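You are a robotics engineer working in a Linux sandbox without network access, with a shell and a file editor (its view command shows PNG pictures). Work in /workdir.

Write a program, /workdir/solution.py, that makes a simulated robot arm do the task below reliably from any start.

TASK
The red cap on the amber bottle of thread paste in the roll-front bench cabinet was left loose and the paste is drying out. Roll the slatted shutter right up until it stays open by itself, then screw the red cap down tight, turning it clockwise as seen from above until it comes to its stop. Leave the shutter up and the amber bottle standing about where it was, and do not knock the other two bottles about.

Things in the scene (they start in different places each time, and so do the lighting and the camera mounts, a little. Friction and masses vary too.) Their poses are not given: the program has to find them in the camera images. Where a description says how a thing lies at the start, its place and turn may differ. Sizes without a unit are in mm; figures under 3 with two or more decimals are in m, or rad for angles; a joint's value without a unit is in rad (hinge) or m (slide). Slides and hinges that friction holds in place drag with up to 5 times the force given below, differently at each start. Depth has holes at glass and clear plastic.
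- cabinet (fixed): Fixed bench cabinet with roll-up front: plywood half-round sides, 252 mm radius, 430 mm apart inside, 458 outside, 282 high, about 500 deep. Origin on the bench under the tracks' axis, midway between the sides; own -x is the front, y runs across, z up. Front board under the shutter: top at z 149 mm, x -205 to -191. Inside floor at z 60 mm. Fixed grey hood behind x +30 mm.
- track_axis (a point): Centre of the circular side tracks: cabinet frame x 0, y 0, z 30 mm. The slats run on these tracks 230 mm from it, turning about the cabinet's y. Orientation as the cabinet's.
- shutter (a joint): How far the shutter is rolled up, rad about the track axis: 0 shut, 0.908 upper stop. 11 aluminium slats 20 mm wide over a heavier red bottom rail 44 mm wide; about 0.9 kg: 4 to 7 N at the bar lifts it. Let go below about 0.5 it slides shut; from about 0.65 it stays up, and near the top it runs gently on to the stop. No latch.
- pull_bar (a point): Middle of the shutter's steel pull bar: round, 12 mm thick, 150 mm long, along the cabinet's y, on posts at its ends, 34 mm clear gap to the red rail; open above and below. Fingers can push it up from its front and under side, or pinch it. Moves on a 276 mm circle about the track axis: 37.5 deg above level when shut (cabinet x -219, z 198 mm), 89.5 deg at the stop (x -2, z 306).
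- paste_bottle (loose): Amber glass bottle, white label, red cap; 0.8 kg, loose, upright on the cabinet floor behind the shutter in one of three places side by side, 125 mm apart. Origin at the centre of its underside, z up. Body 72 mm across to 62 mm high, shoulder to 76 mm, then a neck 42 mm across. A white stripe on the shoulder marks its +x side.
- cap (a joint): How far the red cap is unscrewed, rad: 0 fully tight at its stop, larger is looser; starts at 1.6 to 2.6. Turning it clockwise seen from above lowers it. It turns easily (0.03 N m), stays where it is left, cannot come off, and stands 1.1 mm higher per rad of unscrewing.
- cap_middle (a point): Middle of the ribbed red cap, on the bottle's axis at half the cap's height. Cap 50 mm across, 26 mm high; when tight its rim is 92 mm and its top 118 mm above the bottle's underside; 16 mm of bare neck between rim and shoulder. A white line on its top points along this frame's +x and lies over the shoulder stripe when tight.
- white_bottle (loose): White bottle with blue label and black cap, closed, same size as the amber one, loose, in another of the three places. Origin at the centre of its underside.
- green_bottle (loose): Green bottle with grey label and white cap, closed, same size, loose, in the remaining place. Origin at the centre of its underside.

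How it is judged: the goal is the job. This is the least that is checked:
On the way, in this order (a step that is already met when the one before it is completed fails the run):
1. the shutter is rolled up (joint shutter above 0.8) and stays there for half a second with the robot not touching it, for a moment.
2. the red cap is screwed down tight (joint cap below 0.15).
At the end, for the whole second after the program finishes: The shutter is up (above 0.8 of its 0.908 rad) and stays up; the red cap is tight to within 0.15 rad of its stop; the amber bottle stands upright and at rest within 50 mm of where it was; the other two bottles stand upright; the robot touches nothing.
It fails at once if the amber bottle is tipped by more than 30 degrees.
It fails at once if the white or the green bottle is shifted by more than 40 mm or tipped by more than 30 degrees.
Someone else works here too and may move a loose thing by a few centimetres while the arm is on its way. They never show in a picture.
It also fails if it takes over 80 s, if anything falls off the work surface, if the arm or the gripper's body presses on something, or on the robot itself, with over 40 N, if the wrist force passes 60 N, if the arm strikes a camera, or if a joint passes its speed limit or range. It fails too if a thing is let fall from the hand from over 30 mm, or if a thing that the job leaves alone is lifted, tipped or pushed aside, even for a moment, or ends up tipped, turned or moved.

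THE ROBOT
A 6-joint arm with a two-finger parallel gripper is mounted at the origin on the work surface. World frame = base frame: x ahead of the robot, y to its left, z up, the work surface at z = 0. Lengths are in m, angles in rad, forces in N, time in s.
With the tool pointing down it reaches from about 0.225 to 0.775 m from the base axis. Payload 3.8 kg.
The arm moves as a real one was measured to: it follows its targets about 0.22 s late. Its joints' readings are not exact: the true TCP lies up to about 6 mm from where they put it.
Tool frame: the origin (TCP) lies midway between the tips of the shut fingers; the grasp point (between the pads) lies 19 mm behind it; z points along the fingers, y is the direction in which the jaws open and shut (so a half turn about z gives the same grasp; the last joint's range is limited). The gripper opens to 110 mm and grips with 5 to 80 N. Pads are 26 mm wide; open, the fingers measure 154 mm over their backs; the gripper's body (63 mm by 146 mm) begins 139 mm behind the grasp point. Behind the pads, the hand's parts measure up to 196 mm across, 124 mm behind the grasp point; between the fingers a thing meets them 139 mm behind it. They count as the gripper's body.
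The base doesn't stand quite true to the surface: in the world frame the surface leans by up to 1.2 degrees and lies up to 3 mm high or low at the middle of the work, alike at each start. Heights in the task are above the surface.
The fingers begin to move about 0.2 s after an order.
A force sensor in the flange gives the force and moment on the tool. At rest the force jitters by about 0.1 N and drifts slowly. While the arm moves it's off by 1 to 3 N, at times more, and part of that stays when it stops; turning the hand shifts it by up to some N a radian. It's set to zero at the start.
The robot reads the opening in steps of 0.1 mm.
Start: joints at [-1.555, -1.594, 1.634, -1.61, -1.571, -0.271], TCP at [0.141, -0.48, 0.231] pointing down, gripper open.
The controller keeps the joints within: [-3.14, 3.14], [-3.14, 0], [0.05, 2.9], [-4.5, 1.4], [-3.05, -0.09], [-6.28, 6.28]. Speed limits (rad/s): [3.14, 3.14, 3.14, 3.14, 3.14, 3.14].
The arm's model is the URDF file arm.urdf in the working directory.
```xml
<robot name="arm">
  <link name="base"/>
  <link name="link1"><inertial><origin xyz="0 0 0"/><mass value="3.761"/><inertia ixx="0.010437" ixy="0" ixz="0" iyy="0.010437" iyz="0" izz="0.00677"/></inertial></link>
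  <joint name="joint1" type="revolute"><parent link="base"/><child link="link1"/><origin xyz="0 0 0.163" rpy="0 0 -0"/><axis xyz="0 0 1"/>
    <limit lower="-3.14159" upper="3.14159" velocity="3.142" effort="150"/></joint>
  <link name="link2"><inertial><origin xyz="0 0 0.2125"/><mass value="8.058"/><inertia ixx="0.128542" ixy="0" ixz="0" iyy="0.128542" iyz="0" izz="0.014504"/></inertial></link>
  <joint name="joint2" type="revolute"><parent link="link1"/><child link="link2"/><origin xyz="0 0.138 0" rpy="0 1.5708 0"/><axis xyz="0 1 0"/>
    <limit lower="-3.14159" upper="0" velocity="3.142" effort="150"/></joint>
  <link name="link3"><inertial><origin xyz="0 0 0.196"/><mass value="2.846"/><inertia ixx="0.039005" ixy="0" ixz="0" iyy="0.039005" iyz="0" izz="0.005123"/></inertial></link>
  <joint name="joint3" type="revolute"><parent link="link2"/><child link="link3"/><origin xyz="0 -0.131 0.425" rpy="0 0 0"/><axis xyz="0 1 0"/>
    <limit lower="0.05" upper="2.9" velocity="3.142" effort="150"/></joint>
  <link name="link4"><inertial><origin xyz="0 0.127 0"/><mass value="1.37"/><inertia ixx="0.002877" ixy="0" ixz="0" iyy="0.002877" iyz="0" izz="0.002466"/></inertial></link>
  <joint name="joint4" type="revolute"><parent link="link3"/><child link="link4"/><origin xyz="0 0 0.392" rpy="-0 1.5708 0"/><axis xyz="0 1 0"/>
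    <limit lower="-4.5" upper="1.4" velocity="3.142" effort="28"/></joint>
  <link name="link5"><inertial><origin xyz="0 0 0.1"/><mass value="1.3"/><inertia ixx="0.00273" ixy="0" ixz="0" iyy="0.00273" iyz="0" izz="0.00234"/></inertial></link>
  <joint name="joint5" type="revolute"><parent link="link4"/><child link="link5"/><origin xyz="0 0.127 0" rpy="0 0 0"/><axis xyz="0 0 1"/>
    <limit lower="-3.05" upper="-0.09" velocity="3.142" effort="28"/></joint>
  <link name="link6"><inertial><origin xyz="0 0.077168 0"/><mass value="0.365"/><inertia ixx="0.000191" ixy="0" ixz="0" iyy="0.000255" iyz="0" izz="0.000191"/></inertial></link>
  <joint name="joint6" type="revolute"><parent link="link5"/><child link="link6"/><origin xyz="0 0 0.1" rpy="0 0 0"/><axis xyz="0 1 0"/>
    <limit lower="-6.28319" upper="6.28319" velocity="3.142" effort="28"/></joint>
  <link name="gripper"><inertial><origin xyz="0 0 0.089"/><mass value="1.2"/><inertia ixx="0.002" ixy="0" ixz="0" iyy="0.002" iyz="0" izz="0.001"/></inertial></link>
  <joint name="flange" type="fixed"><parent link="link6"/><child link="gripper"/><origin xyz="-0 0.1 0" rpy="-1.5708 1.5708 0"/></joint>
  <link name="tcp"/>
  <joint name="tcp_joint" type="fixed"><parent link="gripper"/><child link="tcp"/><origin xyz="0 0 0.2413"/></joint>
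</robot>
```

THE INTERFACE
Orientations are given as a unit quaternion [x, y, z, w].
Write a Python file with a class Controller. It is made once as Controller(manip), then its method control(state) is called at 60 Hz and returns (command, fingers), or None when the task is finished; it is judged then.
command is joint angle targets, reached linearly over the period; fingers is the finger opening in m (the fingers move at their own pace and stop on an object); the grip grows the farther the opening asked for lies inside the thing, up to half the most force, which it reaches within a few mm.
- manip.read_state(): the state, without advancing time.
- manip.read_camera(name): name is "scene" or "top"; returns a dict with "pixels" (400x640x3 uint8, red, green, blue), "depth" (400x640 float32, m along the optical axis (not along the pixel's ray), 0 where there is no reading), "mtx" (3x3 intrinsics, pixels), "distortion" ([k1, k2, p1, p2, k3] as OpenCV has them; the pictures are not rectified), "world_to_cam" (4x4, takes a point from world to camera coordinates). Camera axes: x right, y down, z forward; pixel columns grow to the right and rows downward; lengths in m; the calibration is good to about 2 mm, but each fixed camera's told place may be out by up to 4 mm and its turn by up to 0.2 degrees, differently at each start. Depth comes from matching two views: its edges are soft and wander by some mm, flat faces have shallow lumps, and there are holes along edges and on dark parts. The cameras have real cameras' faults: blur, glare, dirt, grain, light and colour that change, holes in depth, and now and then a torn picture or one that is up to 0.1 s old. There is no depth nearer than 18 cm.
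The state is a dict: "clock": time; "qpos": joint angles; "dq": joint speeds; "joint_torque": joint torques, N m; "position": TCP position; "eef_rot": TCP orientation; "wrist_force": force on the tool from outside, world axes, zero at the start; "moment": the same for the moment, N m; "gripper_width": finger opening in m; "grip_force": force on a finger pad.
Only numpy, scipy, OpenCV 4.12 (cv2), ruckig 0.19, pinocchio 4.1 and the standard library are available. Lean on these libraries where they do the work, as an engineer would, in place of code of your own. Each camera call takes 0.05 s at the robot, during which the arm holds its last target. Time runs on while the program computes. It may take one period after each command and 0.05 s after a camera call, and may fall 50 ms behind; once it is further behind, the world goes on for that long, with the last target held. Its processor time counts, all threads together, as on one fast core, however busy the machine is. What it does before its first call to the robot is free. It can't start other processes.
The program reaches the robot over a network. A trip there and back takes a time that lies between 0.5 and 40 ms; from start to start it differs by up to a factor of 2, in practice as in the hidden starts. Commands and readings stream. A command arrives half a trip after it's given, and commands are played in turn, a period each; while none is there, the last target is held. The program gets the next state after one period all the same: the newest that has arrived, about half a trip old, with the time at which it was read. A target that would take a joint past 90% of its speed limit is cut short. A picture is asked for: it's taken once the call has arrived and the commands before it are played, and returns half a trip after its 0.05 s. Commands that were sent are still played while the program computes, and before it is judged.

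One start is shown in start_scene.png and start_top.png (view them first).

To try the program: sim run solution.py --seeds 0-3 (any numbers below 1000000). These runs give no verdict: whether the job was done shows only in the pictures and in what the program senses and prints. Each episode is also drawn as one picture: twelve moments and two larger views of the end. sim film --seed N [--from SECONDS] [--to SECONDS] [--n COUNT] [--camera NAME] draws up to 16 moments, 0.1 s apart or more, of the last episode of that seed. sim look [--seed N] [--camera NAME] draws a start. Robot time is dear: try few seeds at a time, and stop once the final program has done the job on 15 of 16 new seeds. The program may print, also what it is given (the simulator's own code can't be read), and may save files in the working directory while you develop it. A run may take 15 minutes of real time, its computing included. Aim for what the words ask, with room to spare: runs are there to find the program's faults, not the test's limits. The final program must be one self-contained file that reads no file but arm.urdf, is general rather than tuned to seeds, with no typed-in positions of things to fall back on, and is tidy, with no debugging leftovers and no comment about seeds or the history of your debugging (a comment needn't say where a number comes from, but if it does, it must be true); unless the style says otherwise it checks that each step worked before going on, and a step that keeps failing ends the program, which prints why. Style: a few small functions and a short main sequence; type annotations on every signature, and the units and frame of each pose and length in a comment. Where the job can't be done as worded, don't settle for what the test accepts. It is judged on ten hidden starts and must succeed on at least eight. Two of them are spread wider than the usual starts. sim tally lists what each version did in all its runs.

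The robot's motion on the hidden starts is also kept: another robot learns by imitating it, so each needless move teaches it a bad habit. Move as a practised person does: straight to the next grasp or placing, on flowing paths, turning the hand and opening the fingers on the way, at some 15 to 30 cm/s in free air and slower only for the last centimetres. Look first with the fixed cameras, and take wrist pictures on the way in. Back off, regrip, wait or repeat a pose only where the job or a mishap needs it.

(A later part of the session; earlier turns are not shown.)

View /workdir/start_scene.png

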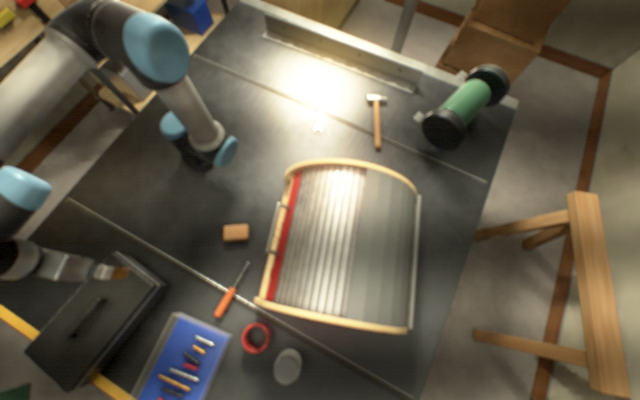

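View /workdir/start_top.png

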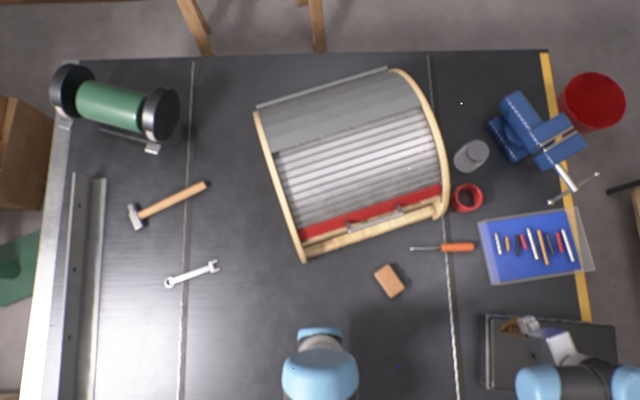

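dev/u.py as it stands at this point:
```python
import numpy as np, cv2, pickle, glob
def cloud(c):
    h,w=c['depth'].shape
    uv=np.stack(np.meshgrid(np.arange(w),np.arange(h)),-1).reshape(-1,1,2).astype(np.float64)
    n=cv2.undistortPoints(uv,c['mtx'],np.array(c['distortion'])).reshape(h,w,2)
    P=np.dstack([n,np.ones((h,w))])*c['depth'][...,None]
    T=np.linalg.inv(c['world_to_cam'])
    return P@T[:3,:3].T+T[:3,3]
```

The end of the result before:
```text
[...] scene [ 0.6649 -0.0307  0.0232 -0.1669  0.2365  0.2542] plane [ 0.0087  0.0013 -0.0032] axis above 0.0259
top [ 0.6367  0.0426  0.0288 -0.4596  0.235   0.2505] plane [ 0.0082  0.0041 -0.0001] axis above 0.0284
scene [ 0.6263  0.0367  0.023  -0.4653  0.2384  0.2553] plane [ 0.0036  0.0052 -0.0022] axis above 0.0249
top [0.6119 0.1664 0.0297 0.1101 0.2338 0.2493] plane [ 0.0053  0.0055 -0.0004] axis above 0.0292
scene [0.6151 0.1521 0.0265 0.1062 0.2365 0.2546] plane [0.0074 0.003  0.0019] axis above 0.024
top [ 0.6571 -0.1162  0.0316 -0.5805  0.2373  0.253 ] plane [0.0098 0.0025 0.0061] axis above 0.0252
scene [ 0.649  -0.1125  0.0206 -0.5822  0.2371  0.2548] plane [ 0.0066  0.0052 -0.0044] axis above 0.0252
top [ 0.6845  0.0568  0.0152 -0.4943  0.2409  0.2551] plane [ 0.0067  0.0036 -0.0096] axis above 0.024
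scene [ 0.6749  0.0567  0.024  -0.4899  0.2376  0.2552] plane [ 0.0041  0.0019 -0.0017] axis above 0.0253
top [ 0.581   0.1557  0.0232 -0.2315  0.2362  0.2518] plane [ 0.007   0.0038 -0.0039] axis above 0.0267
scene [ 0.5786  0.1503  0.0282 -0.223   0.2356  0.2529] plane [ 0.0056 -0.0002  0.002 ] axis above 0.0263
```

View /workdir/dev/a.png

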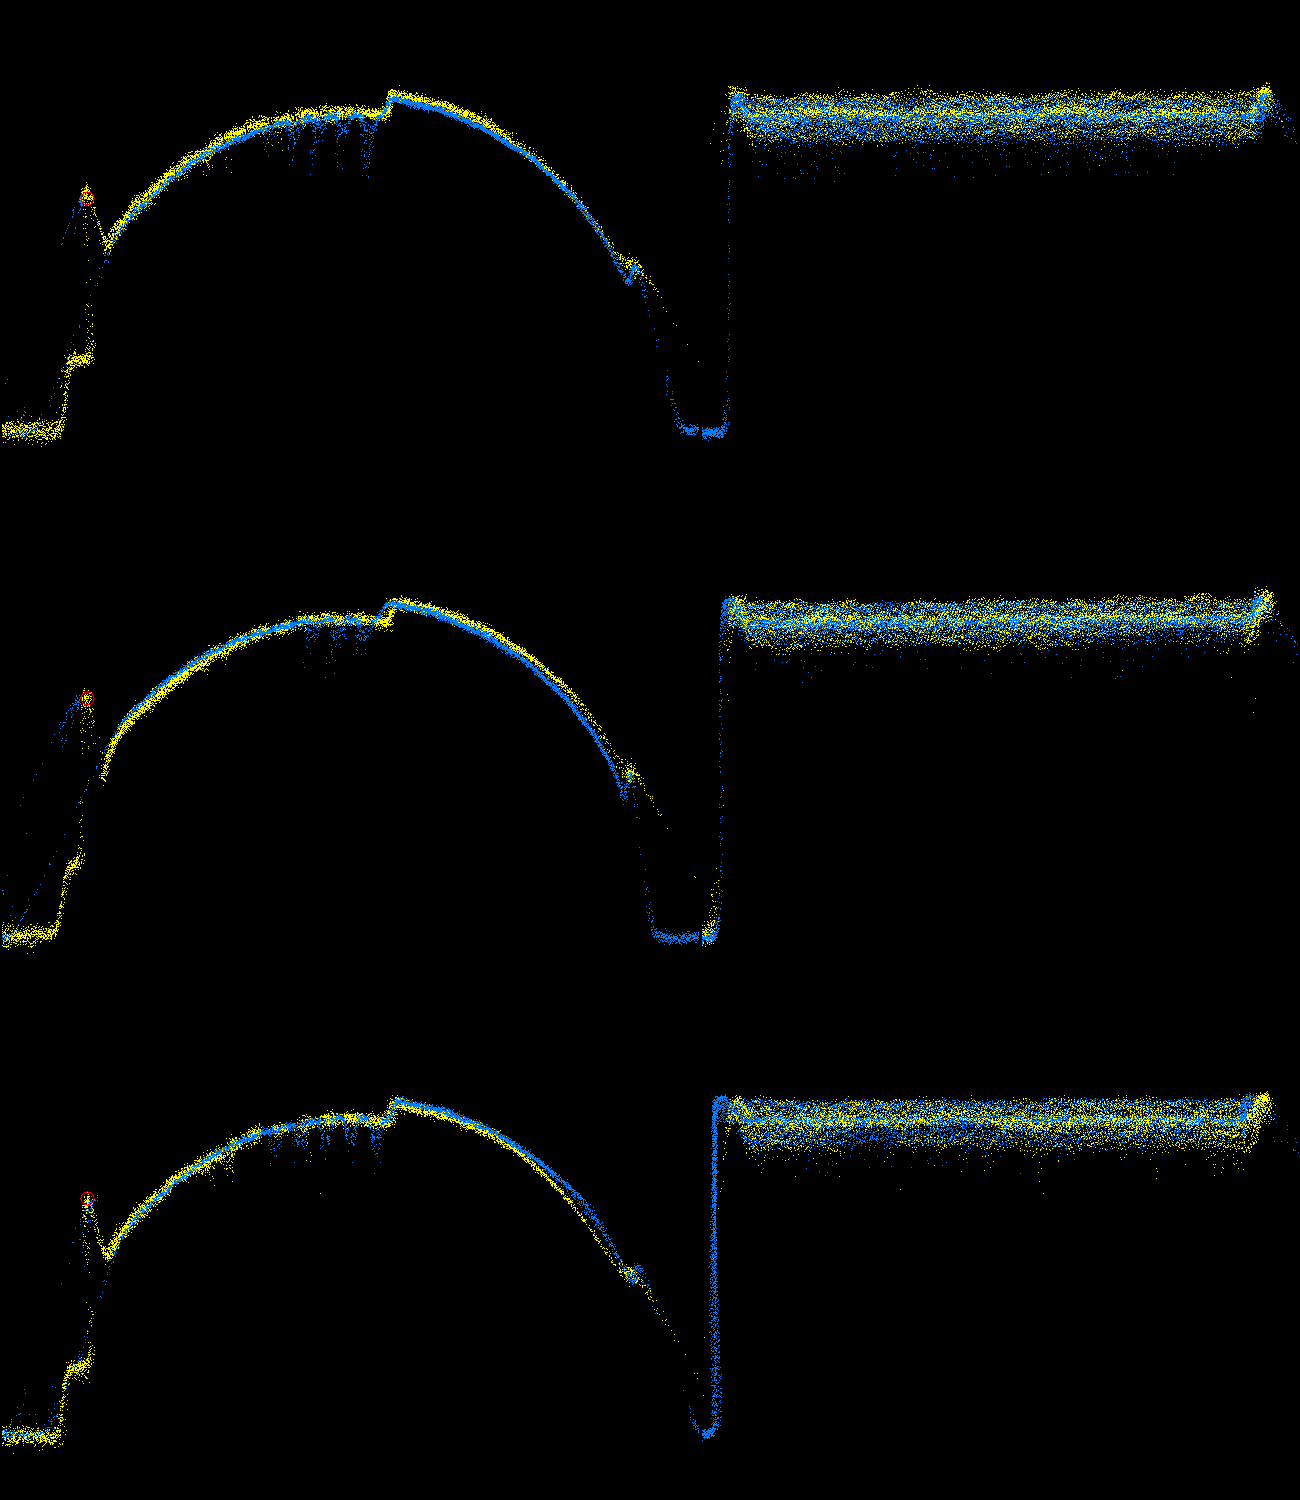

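```bash
cd /workdir; cat > dev/e1.py <<'E'
import numpy as np, cv2, pickle, time, pinocchio as pin
from scipy.optimize import least_squares
from scipy.ndimage import uniform_filter1d
from scipy.spatial.transform import Rotation as Rot
DT=1/60
def cloud(c,step):
    v,u=np.mgrid[0:400:step,0:640:step]
    n=cv2.undistortPoints(np.stack([u,v],-1).reshape(-1,1,2).astype(np.float32),c['mtx'],np.array(c['distortion'])).reshape(*u.shape,2)
    d=c['depth'][::step,::step]
    P=np.dstack([n,np.ones(u.shape)])*np.where(d>0,d,np.nan)[...,None]
    T=np.linalg.inv(c['world_to_cam'])
    return P@T[:3,:3].T+T[:3,3]
def loc(P,p):
    return (P-p[:3])@Rot.from_euler('z',p[3]).as_matrix()
def wor(L,p):
    return np.asarray(L)@Rot.from_euler('z',p[3]).as_matrix().T+p[:3]
def cabinet(c):
    P=cloud(c,3)
    m=((P[...,2]>.18)&(P[...,2]<.31)).astype(np.uint8)
    m2=cv2.morphologyEx(cv2.morphologyEx(m,cv2.MORPH_CLOSE,np.ones((3,3))),cv2.MORPH_OPEN,np.ones((9,9)))
    k,l,s,_=cv2.connectedComponentsWithStats(m2); Q=P[(l==1+np.argmax(s[1:,4]))&(m>0)][::3]
    def res(p):
        L=loc(Q,p); return np.r_[np.hypot(L[:,0],L[:,2])-np.interp(L[:,0],[.025,.035],[.234,.251]),np.percentile(L[:,1],[1,99]).sum()]
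    return least_squares(res,[*Q[:,:2].mean(0),.03,0],loss='soft_l1',f_scale=.003).x
def rot(p):
    return Rot.from_euler('ZY',[p[3],np.pi-p[4]]).as_matrix()
class Controller:
    def __init__(s,m):
        s.model=pin.buildModelFromUrdf('arm.urdf'); s.data=s.model.createData(); s.f=s.model.getFrameId('tcp')
        s.m=m; s.g=None; s.log=[]; s.pics=[]; s.w=.11; s.tag=''
    def ik(s,p):
        T=pin.SE3(rot(p),p[:3].copy()); q=s.q.copy()
        for _ in range(3):
            J=pin.computeFrameJacobian(s.model,s.data,q,s.f); pin.framesForwardKinematics(s.model,s.data,q)
            q+=np.linalg.solve(J,pin.log6(s.data.oMf[s.f].actInv(T)).vector)
        return q
    def control(s,st):
        s.st=st
        if s.g is None:
            s.q=st['qpos'].copy(); R=Rot.from_quat(st['eef_rot']).as_matrix()
            s.p=np.r_[st['position'],np.arctan2(-R[1,0],-R[0,0]),0]; s.g=s.main()
        try: s.p=next(s.g)
        except StopIteration:
            pickle.dump(dict(log=s.log,pics=s.pics,cab=s.cab),open('/workdir/dev/e_%.3f_%.3f.pkl'%tuple(s.cab[:2]),'wb')); return None
        s.q=s.ik(s.p); s.log.append((st,s.p.copy(),s.w,s.tag))
        return s.q,s.w
    def path(s,way):
        P=np.array([s.p]+[w[0] for w in way]); d=np.diff(P,axis=0)
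        t=np.r_[0,np.cumsum(np.maximum(np.linalg.norm(d[:,:3],axis=1),.15*abs(d[:,3]))/[w[1] for w in way])]
        T=np.arange(-.3,t[-1]+.3,DT); X=np.stack([np.interp(T,t,c) for c in P.T],1)
        for _ in range(2): X=uniform_filter1d(X,17,axis=0,mode='nearest')
        yield from X
    def wait(s,t):
        for _ in range(int(t*60)): yield s.p
    def look(s,tag):
        s.pics.append((tag,s.st,{n:s.m.read_camera(n) for n in('top','scene')}))
    def main(s):
        s.look('start')
        s.cab=cab=np.mean([cabinet(c) for c in s.pics[0][2].values()],0); print(cab)
        def push(a,back=0,up=0):
            e=np.radians(37.5)+a; t=np.radians(22)*np.clip(1-a/.8,0,1)
            z=np.array([np.sin(t),0,-np.cos(t)]); n=np.array([np.cos(t),0,np.sin(t)])
            L=.276*np.array([-np.cos(e),0,np.sin(e)])+z*(.018-up)-n*(.019+back)
            return np.r_[wor(L,cab),cab[3],t]
        s.w=.03
        a=push(0,.04,.1); mid=(s.p+a)/2; mid[2]=.33
        s.tag='app'
        yield from s.path([(mid,.28),(a,.28),(push(0,.02),.2)])
        s.tag='push'
        yield from s.path([(push(0),.04)]+[(push(a),.1) for a in np.linspace(.05,.82,12)])
        yield from s.wait(1); s.look('top')
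        s.tag='probe'; f0=s.st['wrist_force'].copy()
        for a in np.arange(.82,.96,.008/.276/60):
            yield push(a)
            if np.linalg.norm(s.st['wrist_force']-f0)>10: print('stop',a); break
        yield from s.wait(.4)
        s.tag='back'; s.w=.08
        yield from s.path([(np.r_[wor([-.13,0,.25],cab),cab[3],0],.2)])
        yield from s.wait(.4); s.look('hover')
        yield from s.path([(np.r_[wor([-.2,-.3,.35],cab),cab[3],0],.25),(np.r_[.2,-.45,.35,cab[3],0],.3)])
        yield from s.wait(.4); s.look('away')
E
sim run dev/e1.py --seeds 0-2 --film; ls pics dev
```

```text
seed 0: ran (18.31 s)
  peaks (forces smoothed over 0.04 s; joint_speed as a share of its limit): {'wrist_N': 23.24, 'joint_speed': 0.43}
  printed:
    [ 0.63223274  0.04100135  0.02838972 -0.46160621]
    stop 0.9069565217391388
seed 1: ran (18.78 s)
  peaks (forces smoothed over 0.04 s; joint_speed as a share of its limit): {'wrist_N': 25.6, 'joint_speed': 0.44}
  printed:
    [0.61374781 0.16200582 0.02927956 0.10811699]
    stop 0.918067632850251
seed 2: ran (17.8 s)
  peaks (forces smoothed over 0.04 s; joint_speed as a share of its limit): {'wrist_N': 27.79, 'joint_speed': 0.34}
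  printed:
    [ 0.65361351 -0.1148887   0.02920798 -0.57966838]
    stop 0.912270531400975
seed 0 drawn, picture: /workdir/pics/film_9_0.png
seed 1 drawn, picture: /workdir/pics/film_9_1.png
seed 2 drawn, picture: /workdir/pics/film_9_2.png
3 run
dev:
a.png
b.png
cap.py
e1.py
e_0.614_0.162.pkl
e_0.632_0.041.pkl
e_0.654_-0.115.pkl
start_1799223444298.pkl
start_1799223444797.pkl
start_1799223444883.pkl
start_1799223445126.pkl
start_1799223452378.pkl
start_1799223453623.pkl
u.py
v.py
v2.py

pics:
film_9_0.png
film_9_1.png
film_9_2.png
```

View /workdir/pics/film_9_0.png

```bash
cd /workdir/dev; cat >> u.py <<'E'
def plot(series,fn,W=1500,H=200):
    ims=[]
    for name,t,Y in series:
        Y=np.asarray(Y,float).reshape(len(t),-1); im=np.full((H,W,3),255,np.uint8); lo,hi=np.nanmin(Y),np.nanmax(Y)+1e-9
        X=lambda x:(x-t[0])/(t[-1]-t[0])*(W-70)+60; V=lambda y:H-10-(y-lo)/(hi-lo)*(H-25)
        for k in range(int(np.ceil(t[0])),int(t[-1])+1):
            cv2.line(im,(int(X(k)),0),(int(X(k)),H),(225,)*3); cv2.putText(im,str(k),(int(X(k)),H-2),0,.35,(0,0,0))
        for y in np.linspace(lo,hi,5):
            cv2.line(im,(60,int(V(y))),(W,int(V(y))),(225,)*3); cv2.putText(im,'%.3g'%y,(0,int(V(y))),0,.4,(0,0,0))
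        for y,c in zip(Y.T,[(0,0,255),(0,160,0),(255,0,0),(0,0,0),(200,0,200),(0,160,200)]):
            cv2.polylines(im,[np.c_[X(np.asarray(t)),V(y)].astype(np.int32)],False,c)
        cv2.putText(im,name,(70,14),0,.5,(0,0,0)); ims.append(im)
    cv2.imwrite(fn,np.vstack(ims))
E
cat > v3.py <<'E'
from u import *
from e1 import loc,wor
from scipy.spatial.transform import Rotation as Rot
rows=[];S=[]
for f in sorted(glob.glob('e_*.pkl')):
    d=pickle.load(open(f,'rb')); cab=d['cab']; r=[]
    for n in('top','scene'):
      for tag,st,c in d['pics'][1:]:
        c=c[n]; T=c['world_to_cam']; x=T[:3,:3]@wor([-.13,0,.16],cab)+T[:3,3]; u,v=(c['mtx']@x/x[2])[:2].astype(int)
        r.append(cv2.resize(c['pixels'][v-75:v+75,u-75:u+75,::-1],(600,600),interpolation=cv2.INTER_CUBIC))
    cv2.imwrite('c%d.png'%len(S),np.vstack([np.hstack(r[:3]),np.hstack(r[3:])]))
    t=np.array([l[0]['clock'] for l in d['log']]); R=Rot.from_euler('z',cab[3]).as_matrix()
    L=loc(np.array([l[0]['position'] for l in d['log']]),cab)
    S+=[('F',t,np.array([l[0]['wrist_force'] for l in d['log']])@R),('x',t,np.clip(L[:,0],-.06,0))]
plot(S,'a.png')
E
python3 v3.py
```

View /workdir/dev/a.png

View /workdir/dev/c0.png

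View /workdir/dev/c4.png

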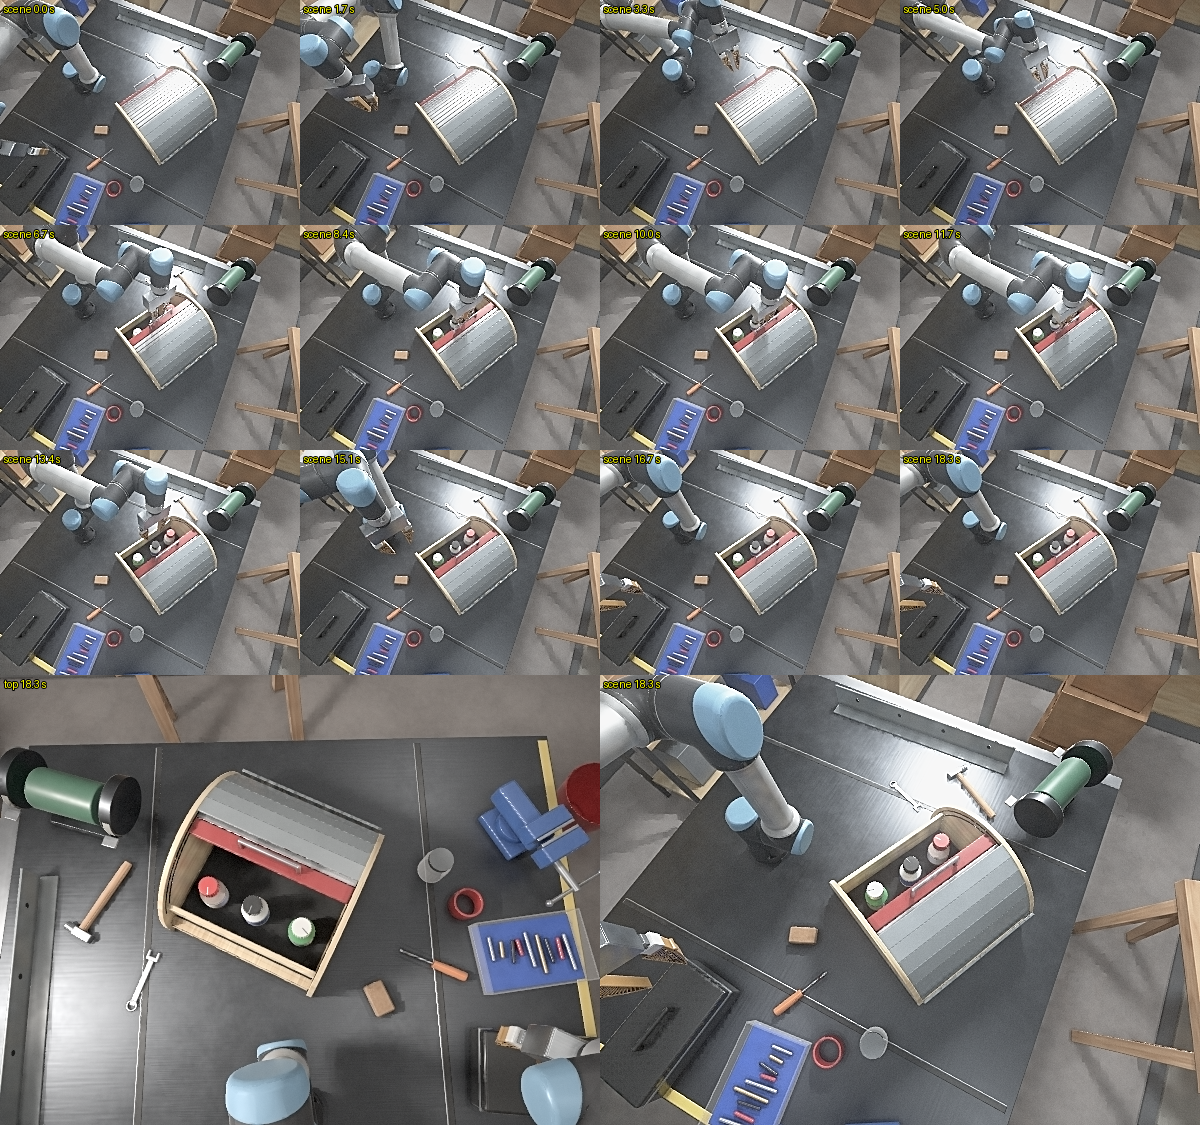

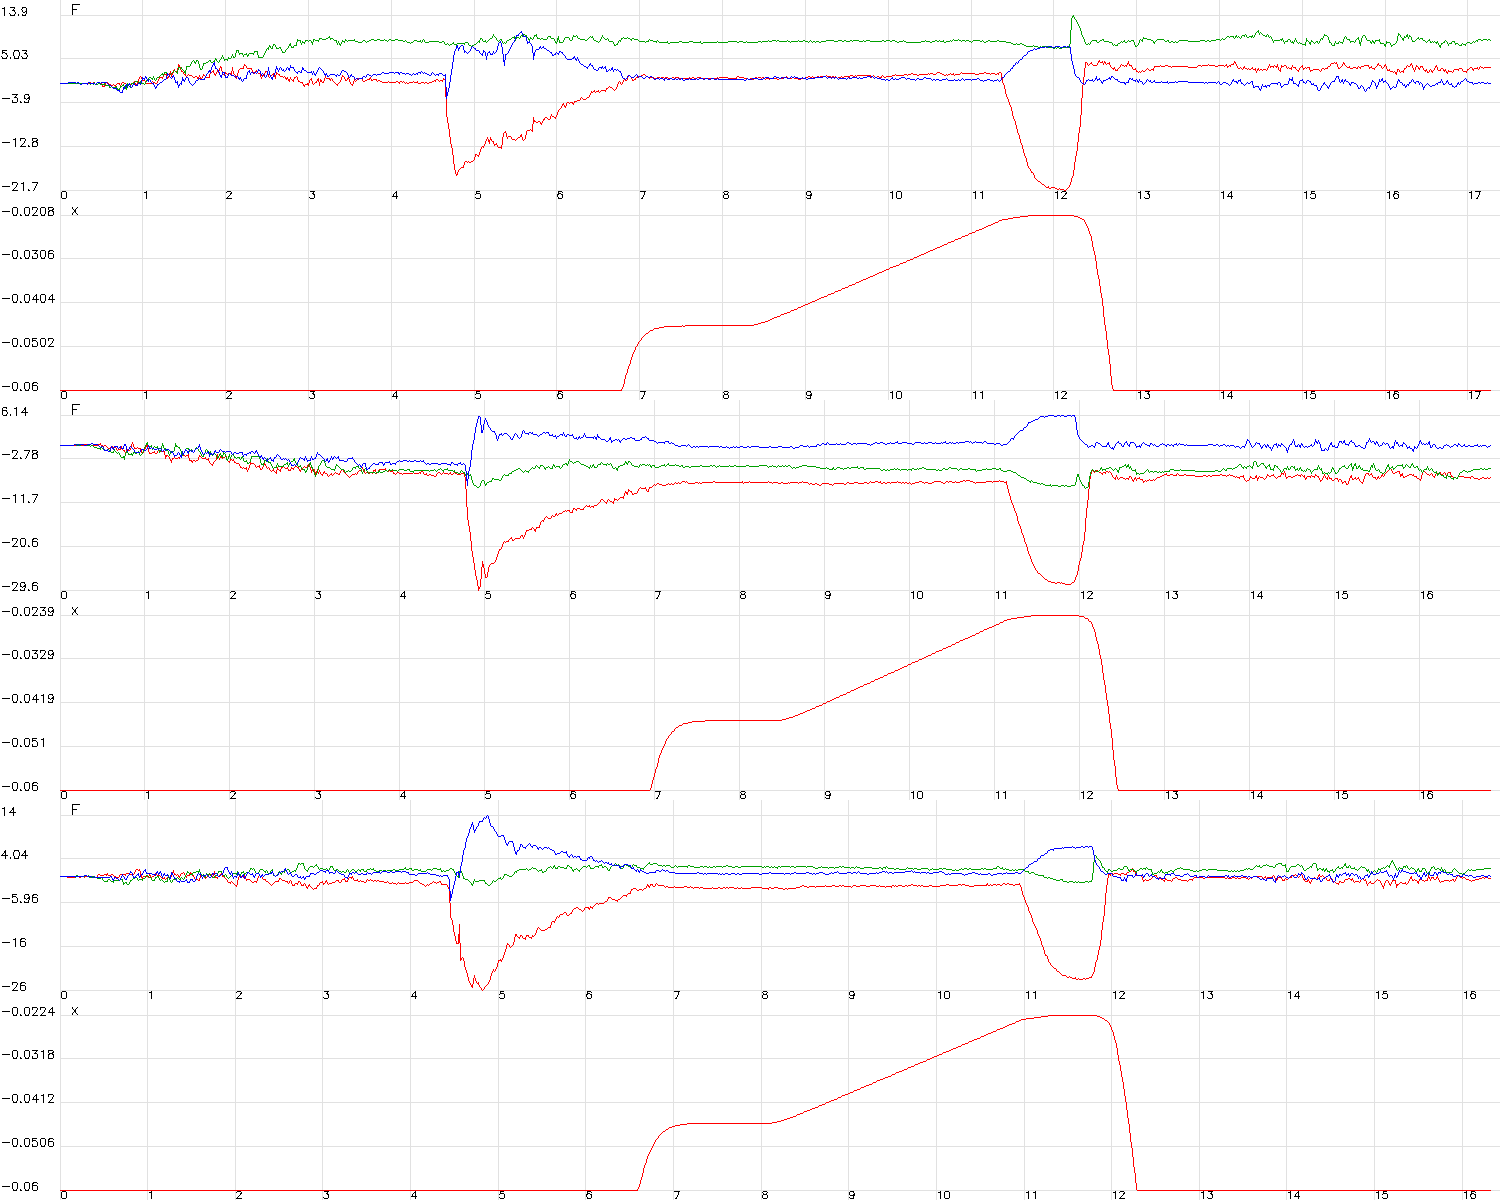

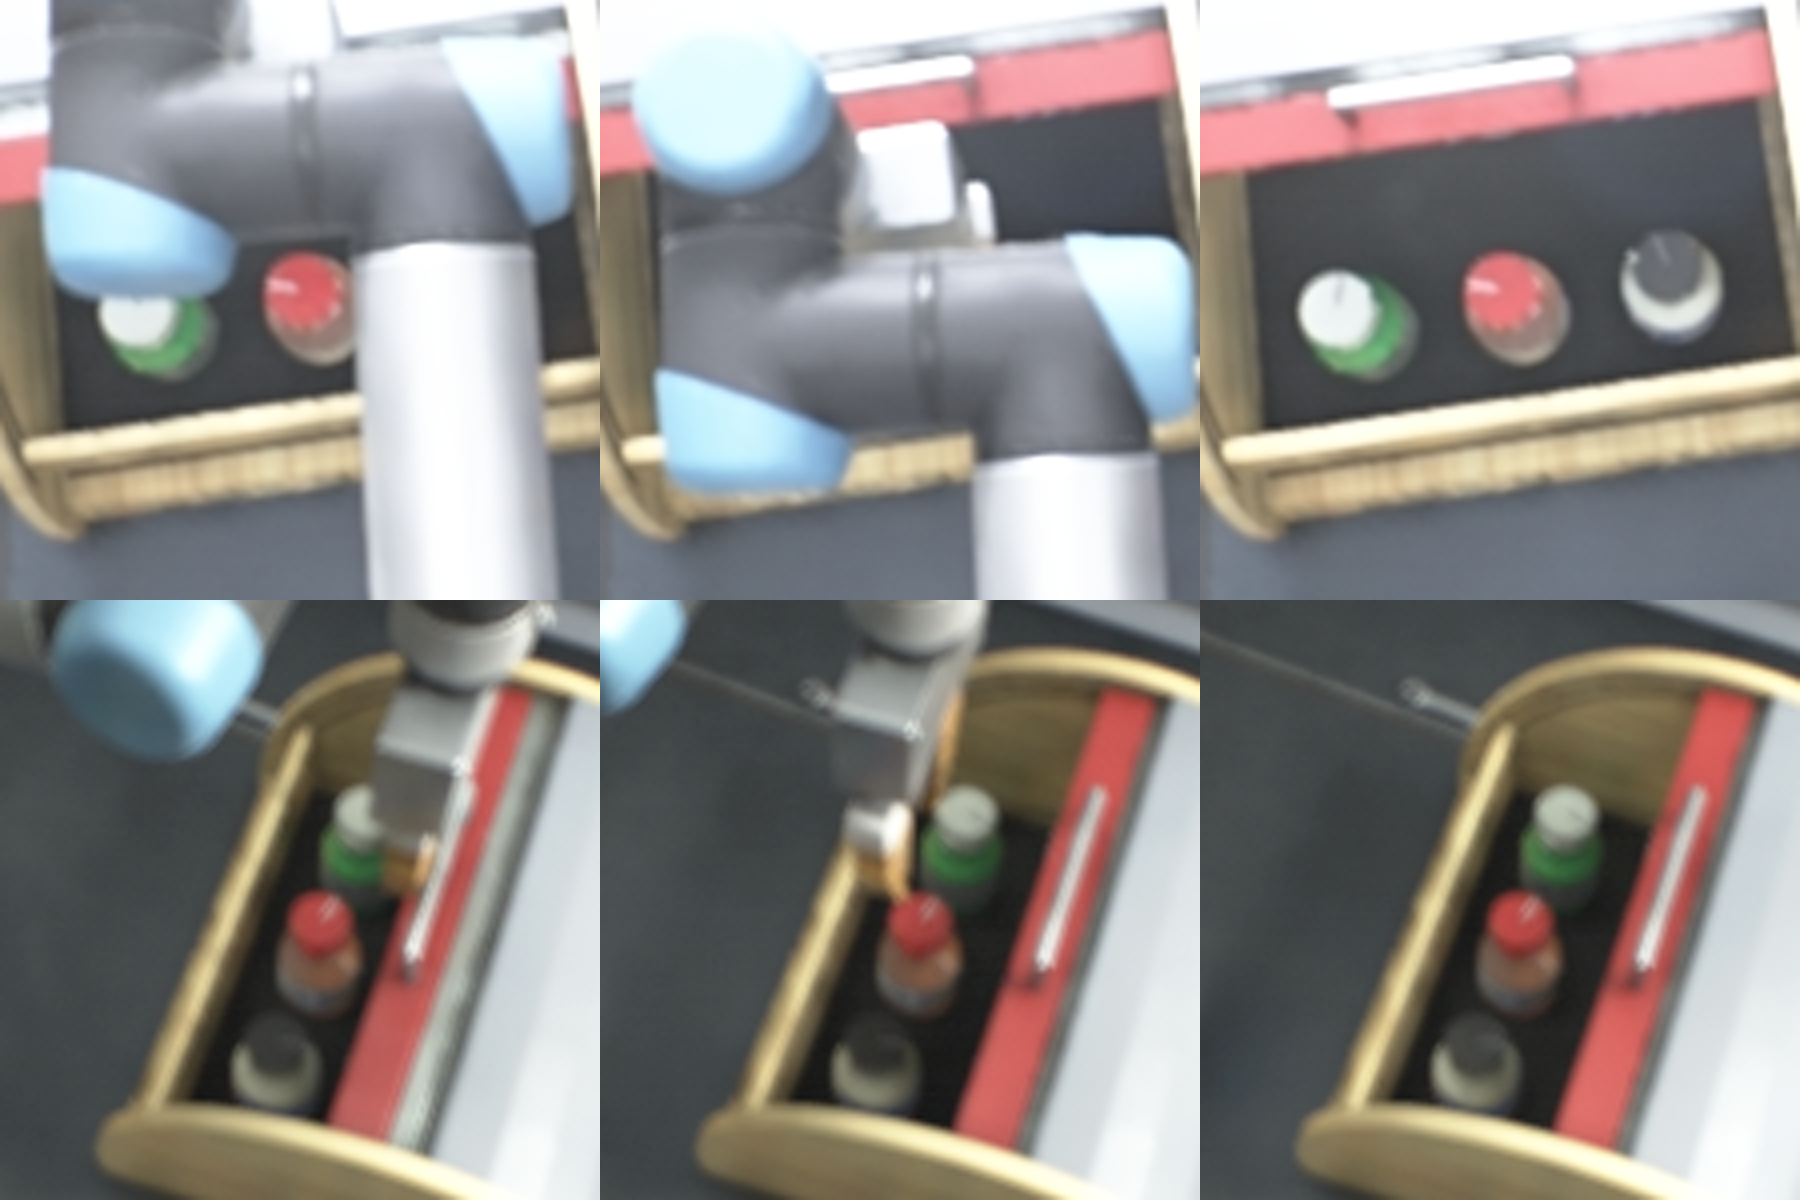

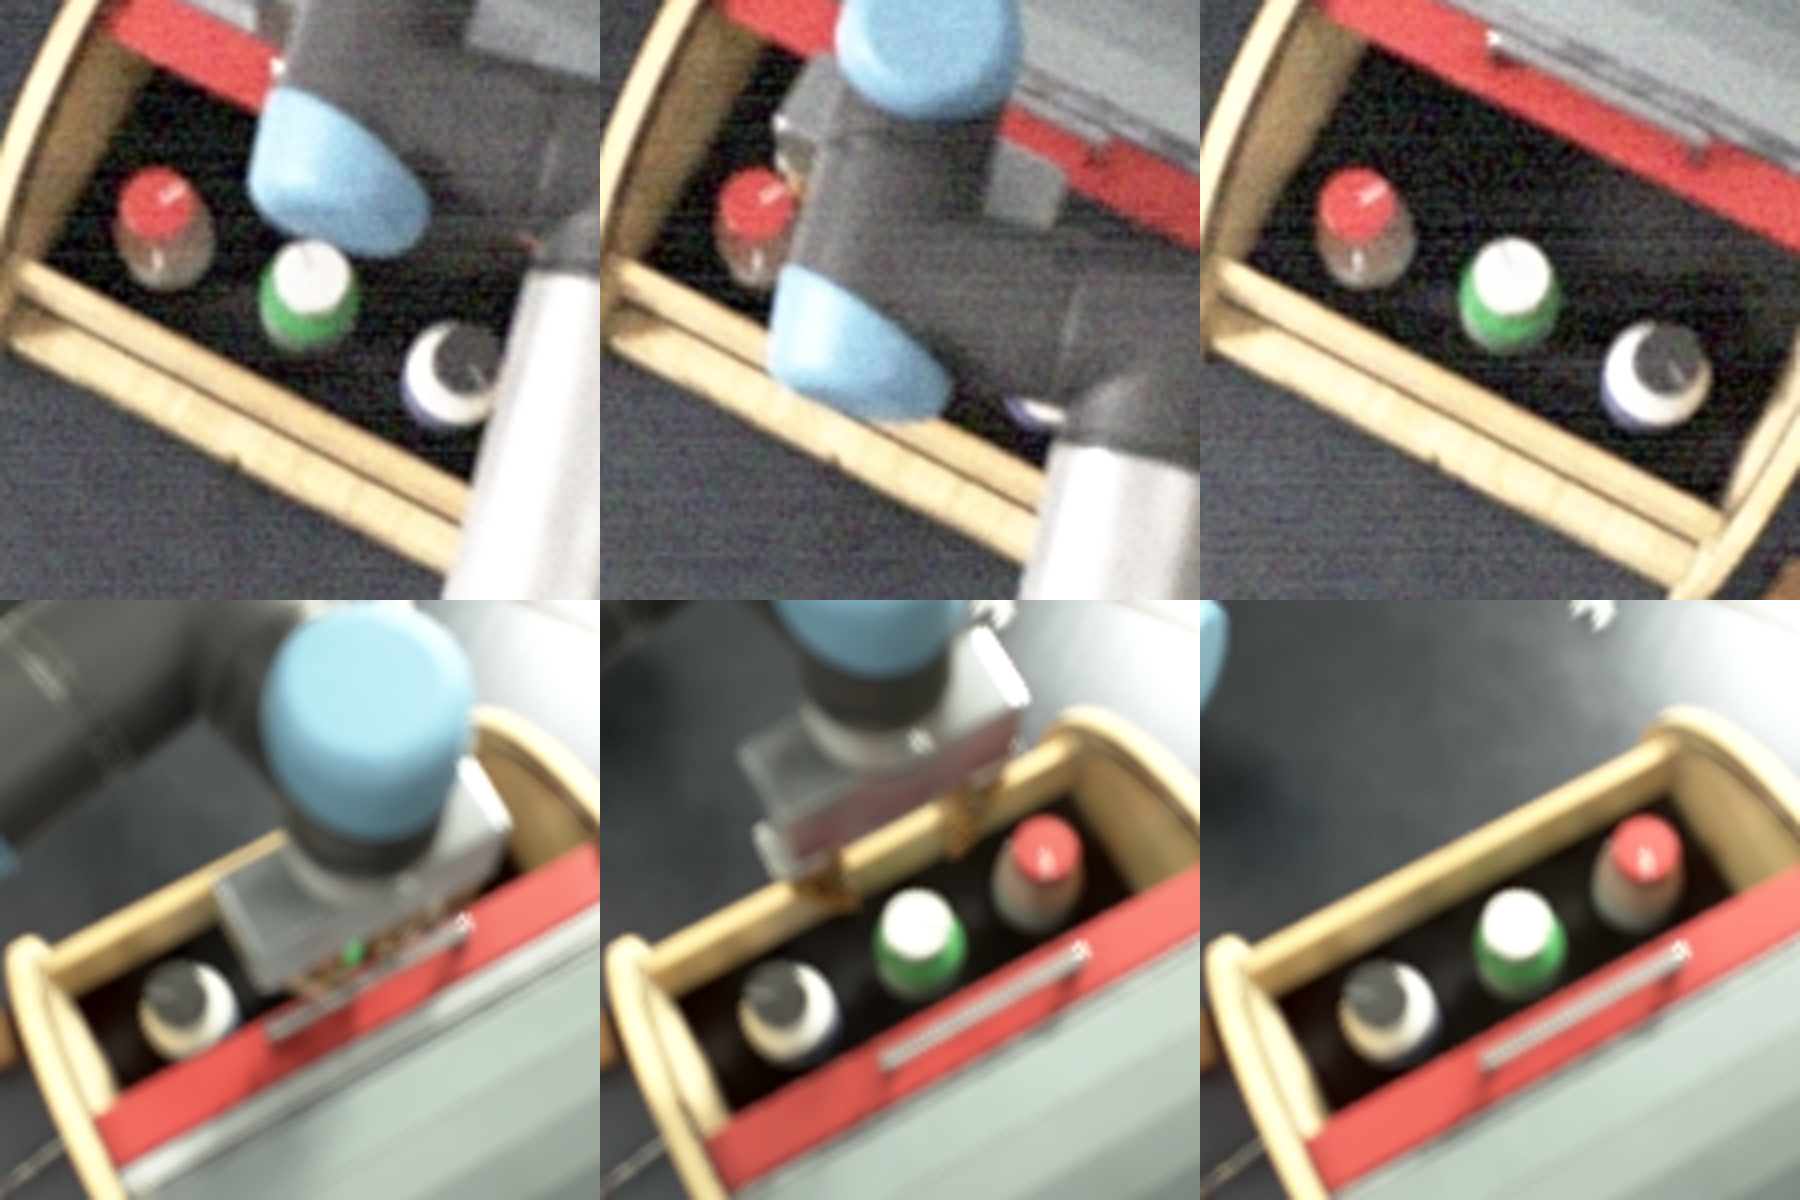

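```bash
cd /workdir/dev; cat > v4.py <<'E'
from u import *
from e1 import loc,wor
from scipy.spatial.transform import Rotation as Rot
S=[];ims=[]
for f in sorted(glob.glob('e_*.pkl')):
    d=pickle.load(open(f,'rb')); cab=d['cab']
    t=np.array([l[0]['clock'] for l in d['log']]); R=Rot.from_quat([l[0]['eef_rot'] for l in d['log']]).as_matrix()
    F=np.array([l[0]['wrist_force'] for l in d['log']]);M=np.array([l[0]['moment'] for l in d['log']])
    free=(t<4.2)|(t>13)|((t>7.5)&(t<10.5))
    A=R-R[0]; b=np.linalg.lstsq(A[free].reshape(-1,3),F[free].ravel())[0]; print(b)
    S+=[('F res',t,np.clip(F-A@b,-5,5)),('M',t,np.clip(M,-.5,.5))]
    r=[]
    for tag,st,cs in d['pics'][1:]:
      for n,c in cs.items():
        p=c['pixels'].astype(np.float32); red=p[...,0]-2*p[...,1]+p[...,2]; P=cloud(c); L=loc(P.reshape(-1,3),cab).reshape(P.shape)
        T=c['world_to_cam']; x=T[:3,:3]@wor([-.13,0,.16],cab)+T[:3,3]; u,v=(c['mtx']@x/x[2])[:2].astype(int)
        if tag=='away':
            z=cv2.applyColorMap(np.clip((L[...,2]+.03)/.3*255,0,255).astype(np.uint8),cv2.COLORMAP_TURBO); z[c['depth']==0]=0
            for I in (cv2.cvtColor(np.clip(red*1.2+40,0,255).astype(np.uint8),8),z): r.append(cv2.resize(I[v-75:v+75,u-75:u+75],(450,450),interpolation=0))
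            m=(red>60)&(L[...,0]<-.06)&(L[...,0]>-.2)&(abs(L[...,1])<.2)&(L[...,2]>.1)&(c['depth']>0); print(n,np.median(L[m],0)+[0,0,.03],m.sum())
    ims.append(np.hstack(r))
plot(S,'a.png'); cv2.imwrite('b.png',np.vstack(ims))
E
python3 v4.py; cd ..; sim film --seed 1 --from 12 --to 16 --n 4 --camera side
```

View /workdir/dev/a.png

View /workdir/dev/b.png

```text
[-6.39522339  2.91576539 -3.96624787]
top [-0.11920937  0.0036919   0.17659307] 240
scene [-0.1125318  -0.01067638  0.18054588] 154
[9.15340468 5.53688633 1.94399339]
top [-0.11028622  0.13268637  0.18138459] 245
scene [-0.09876556  0.1190648   0.17611755] 42
[-1.62000896  2.87465233  0.73982773]
top [-0.11435419  0.12584634  0.18599495] 232
scene [-0.11888396  0.1290954   0.17582066] 158
refused: cameras: scene, top
```

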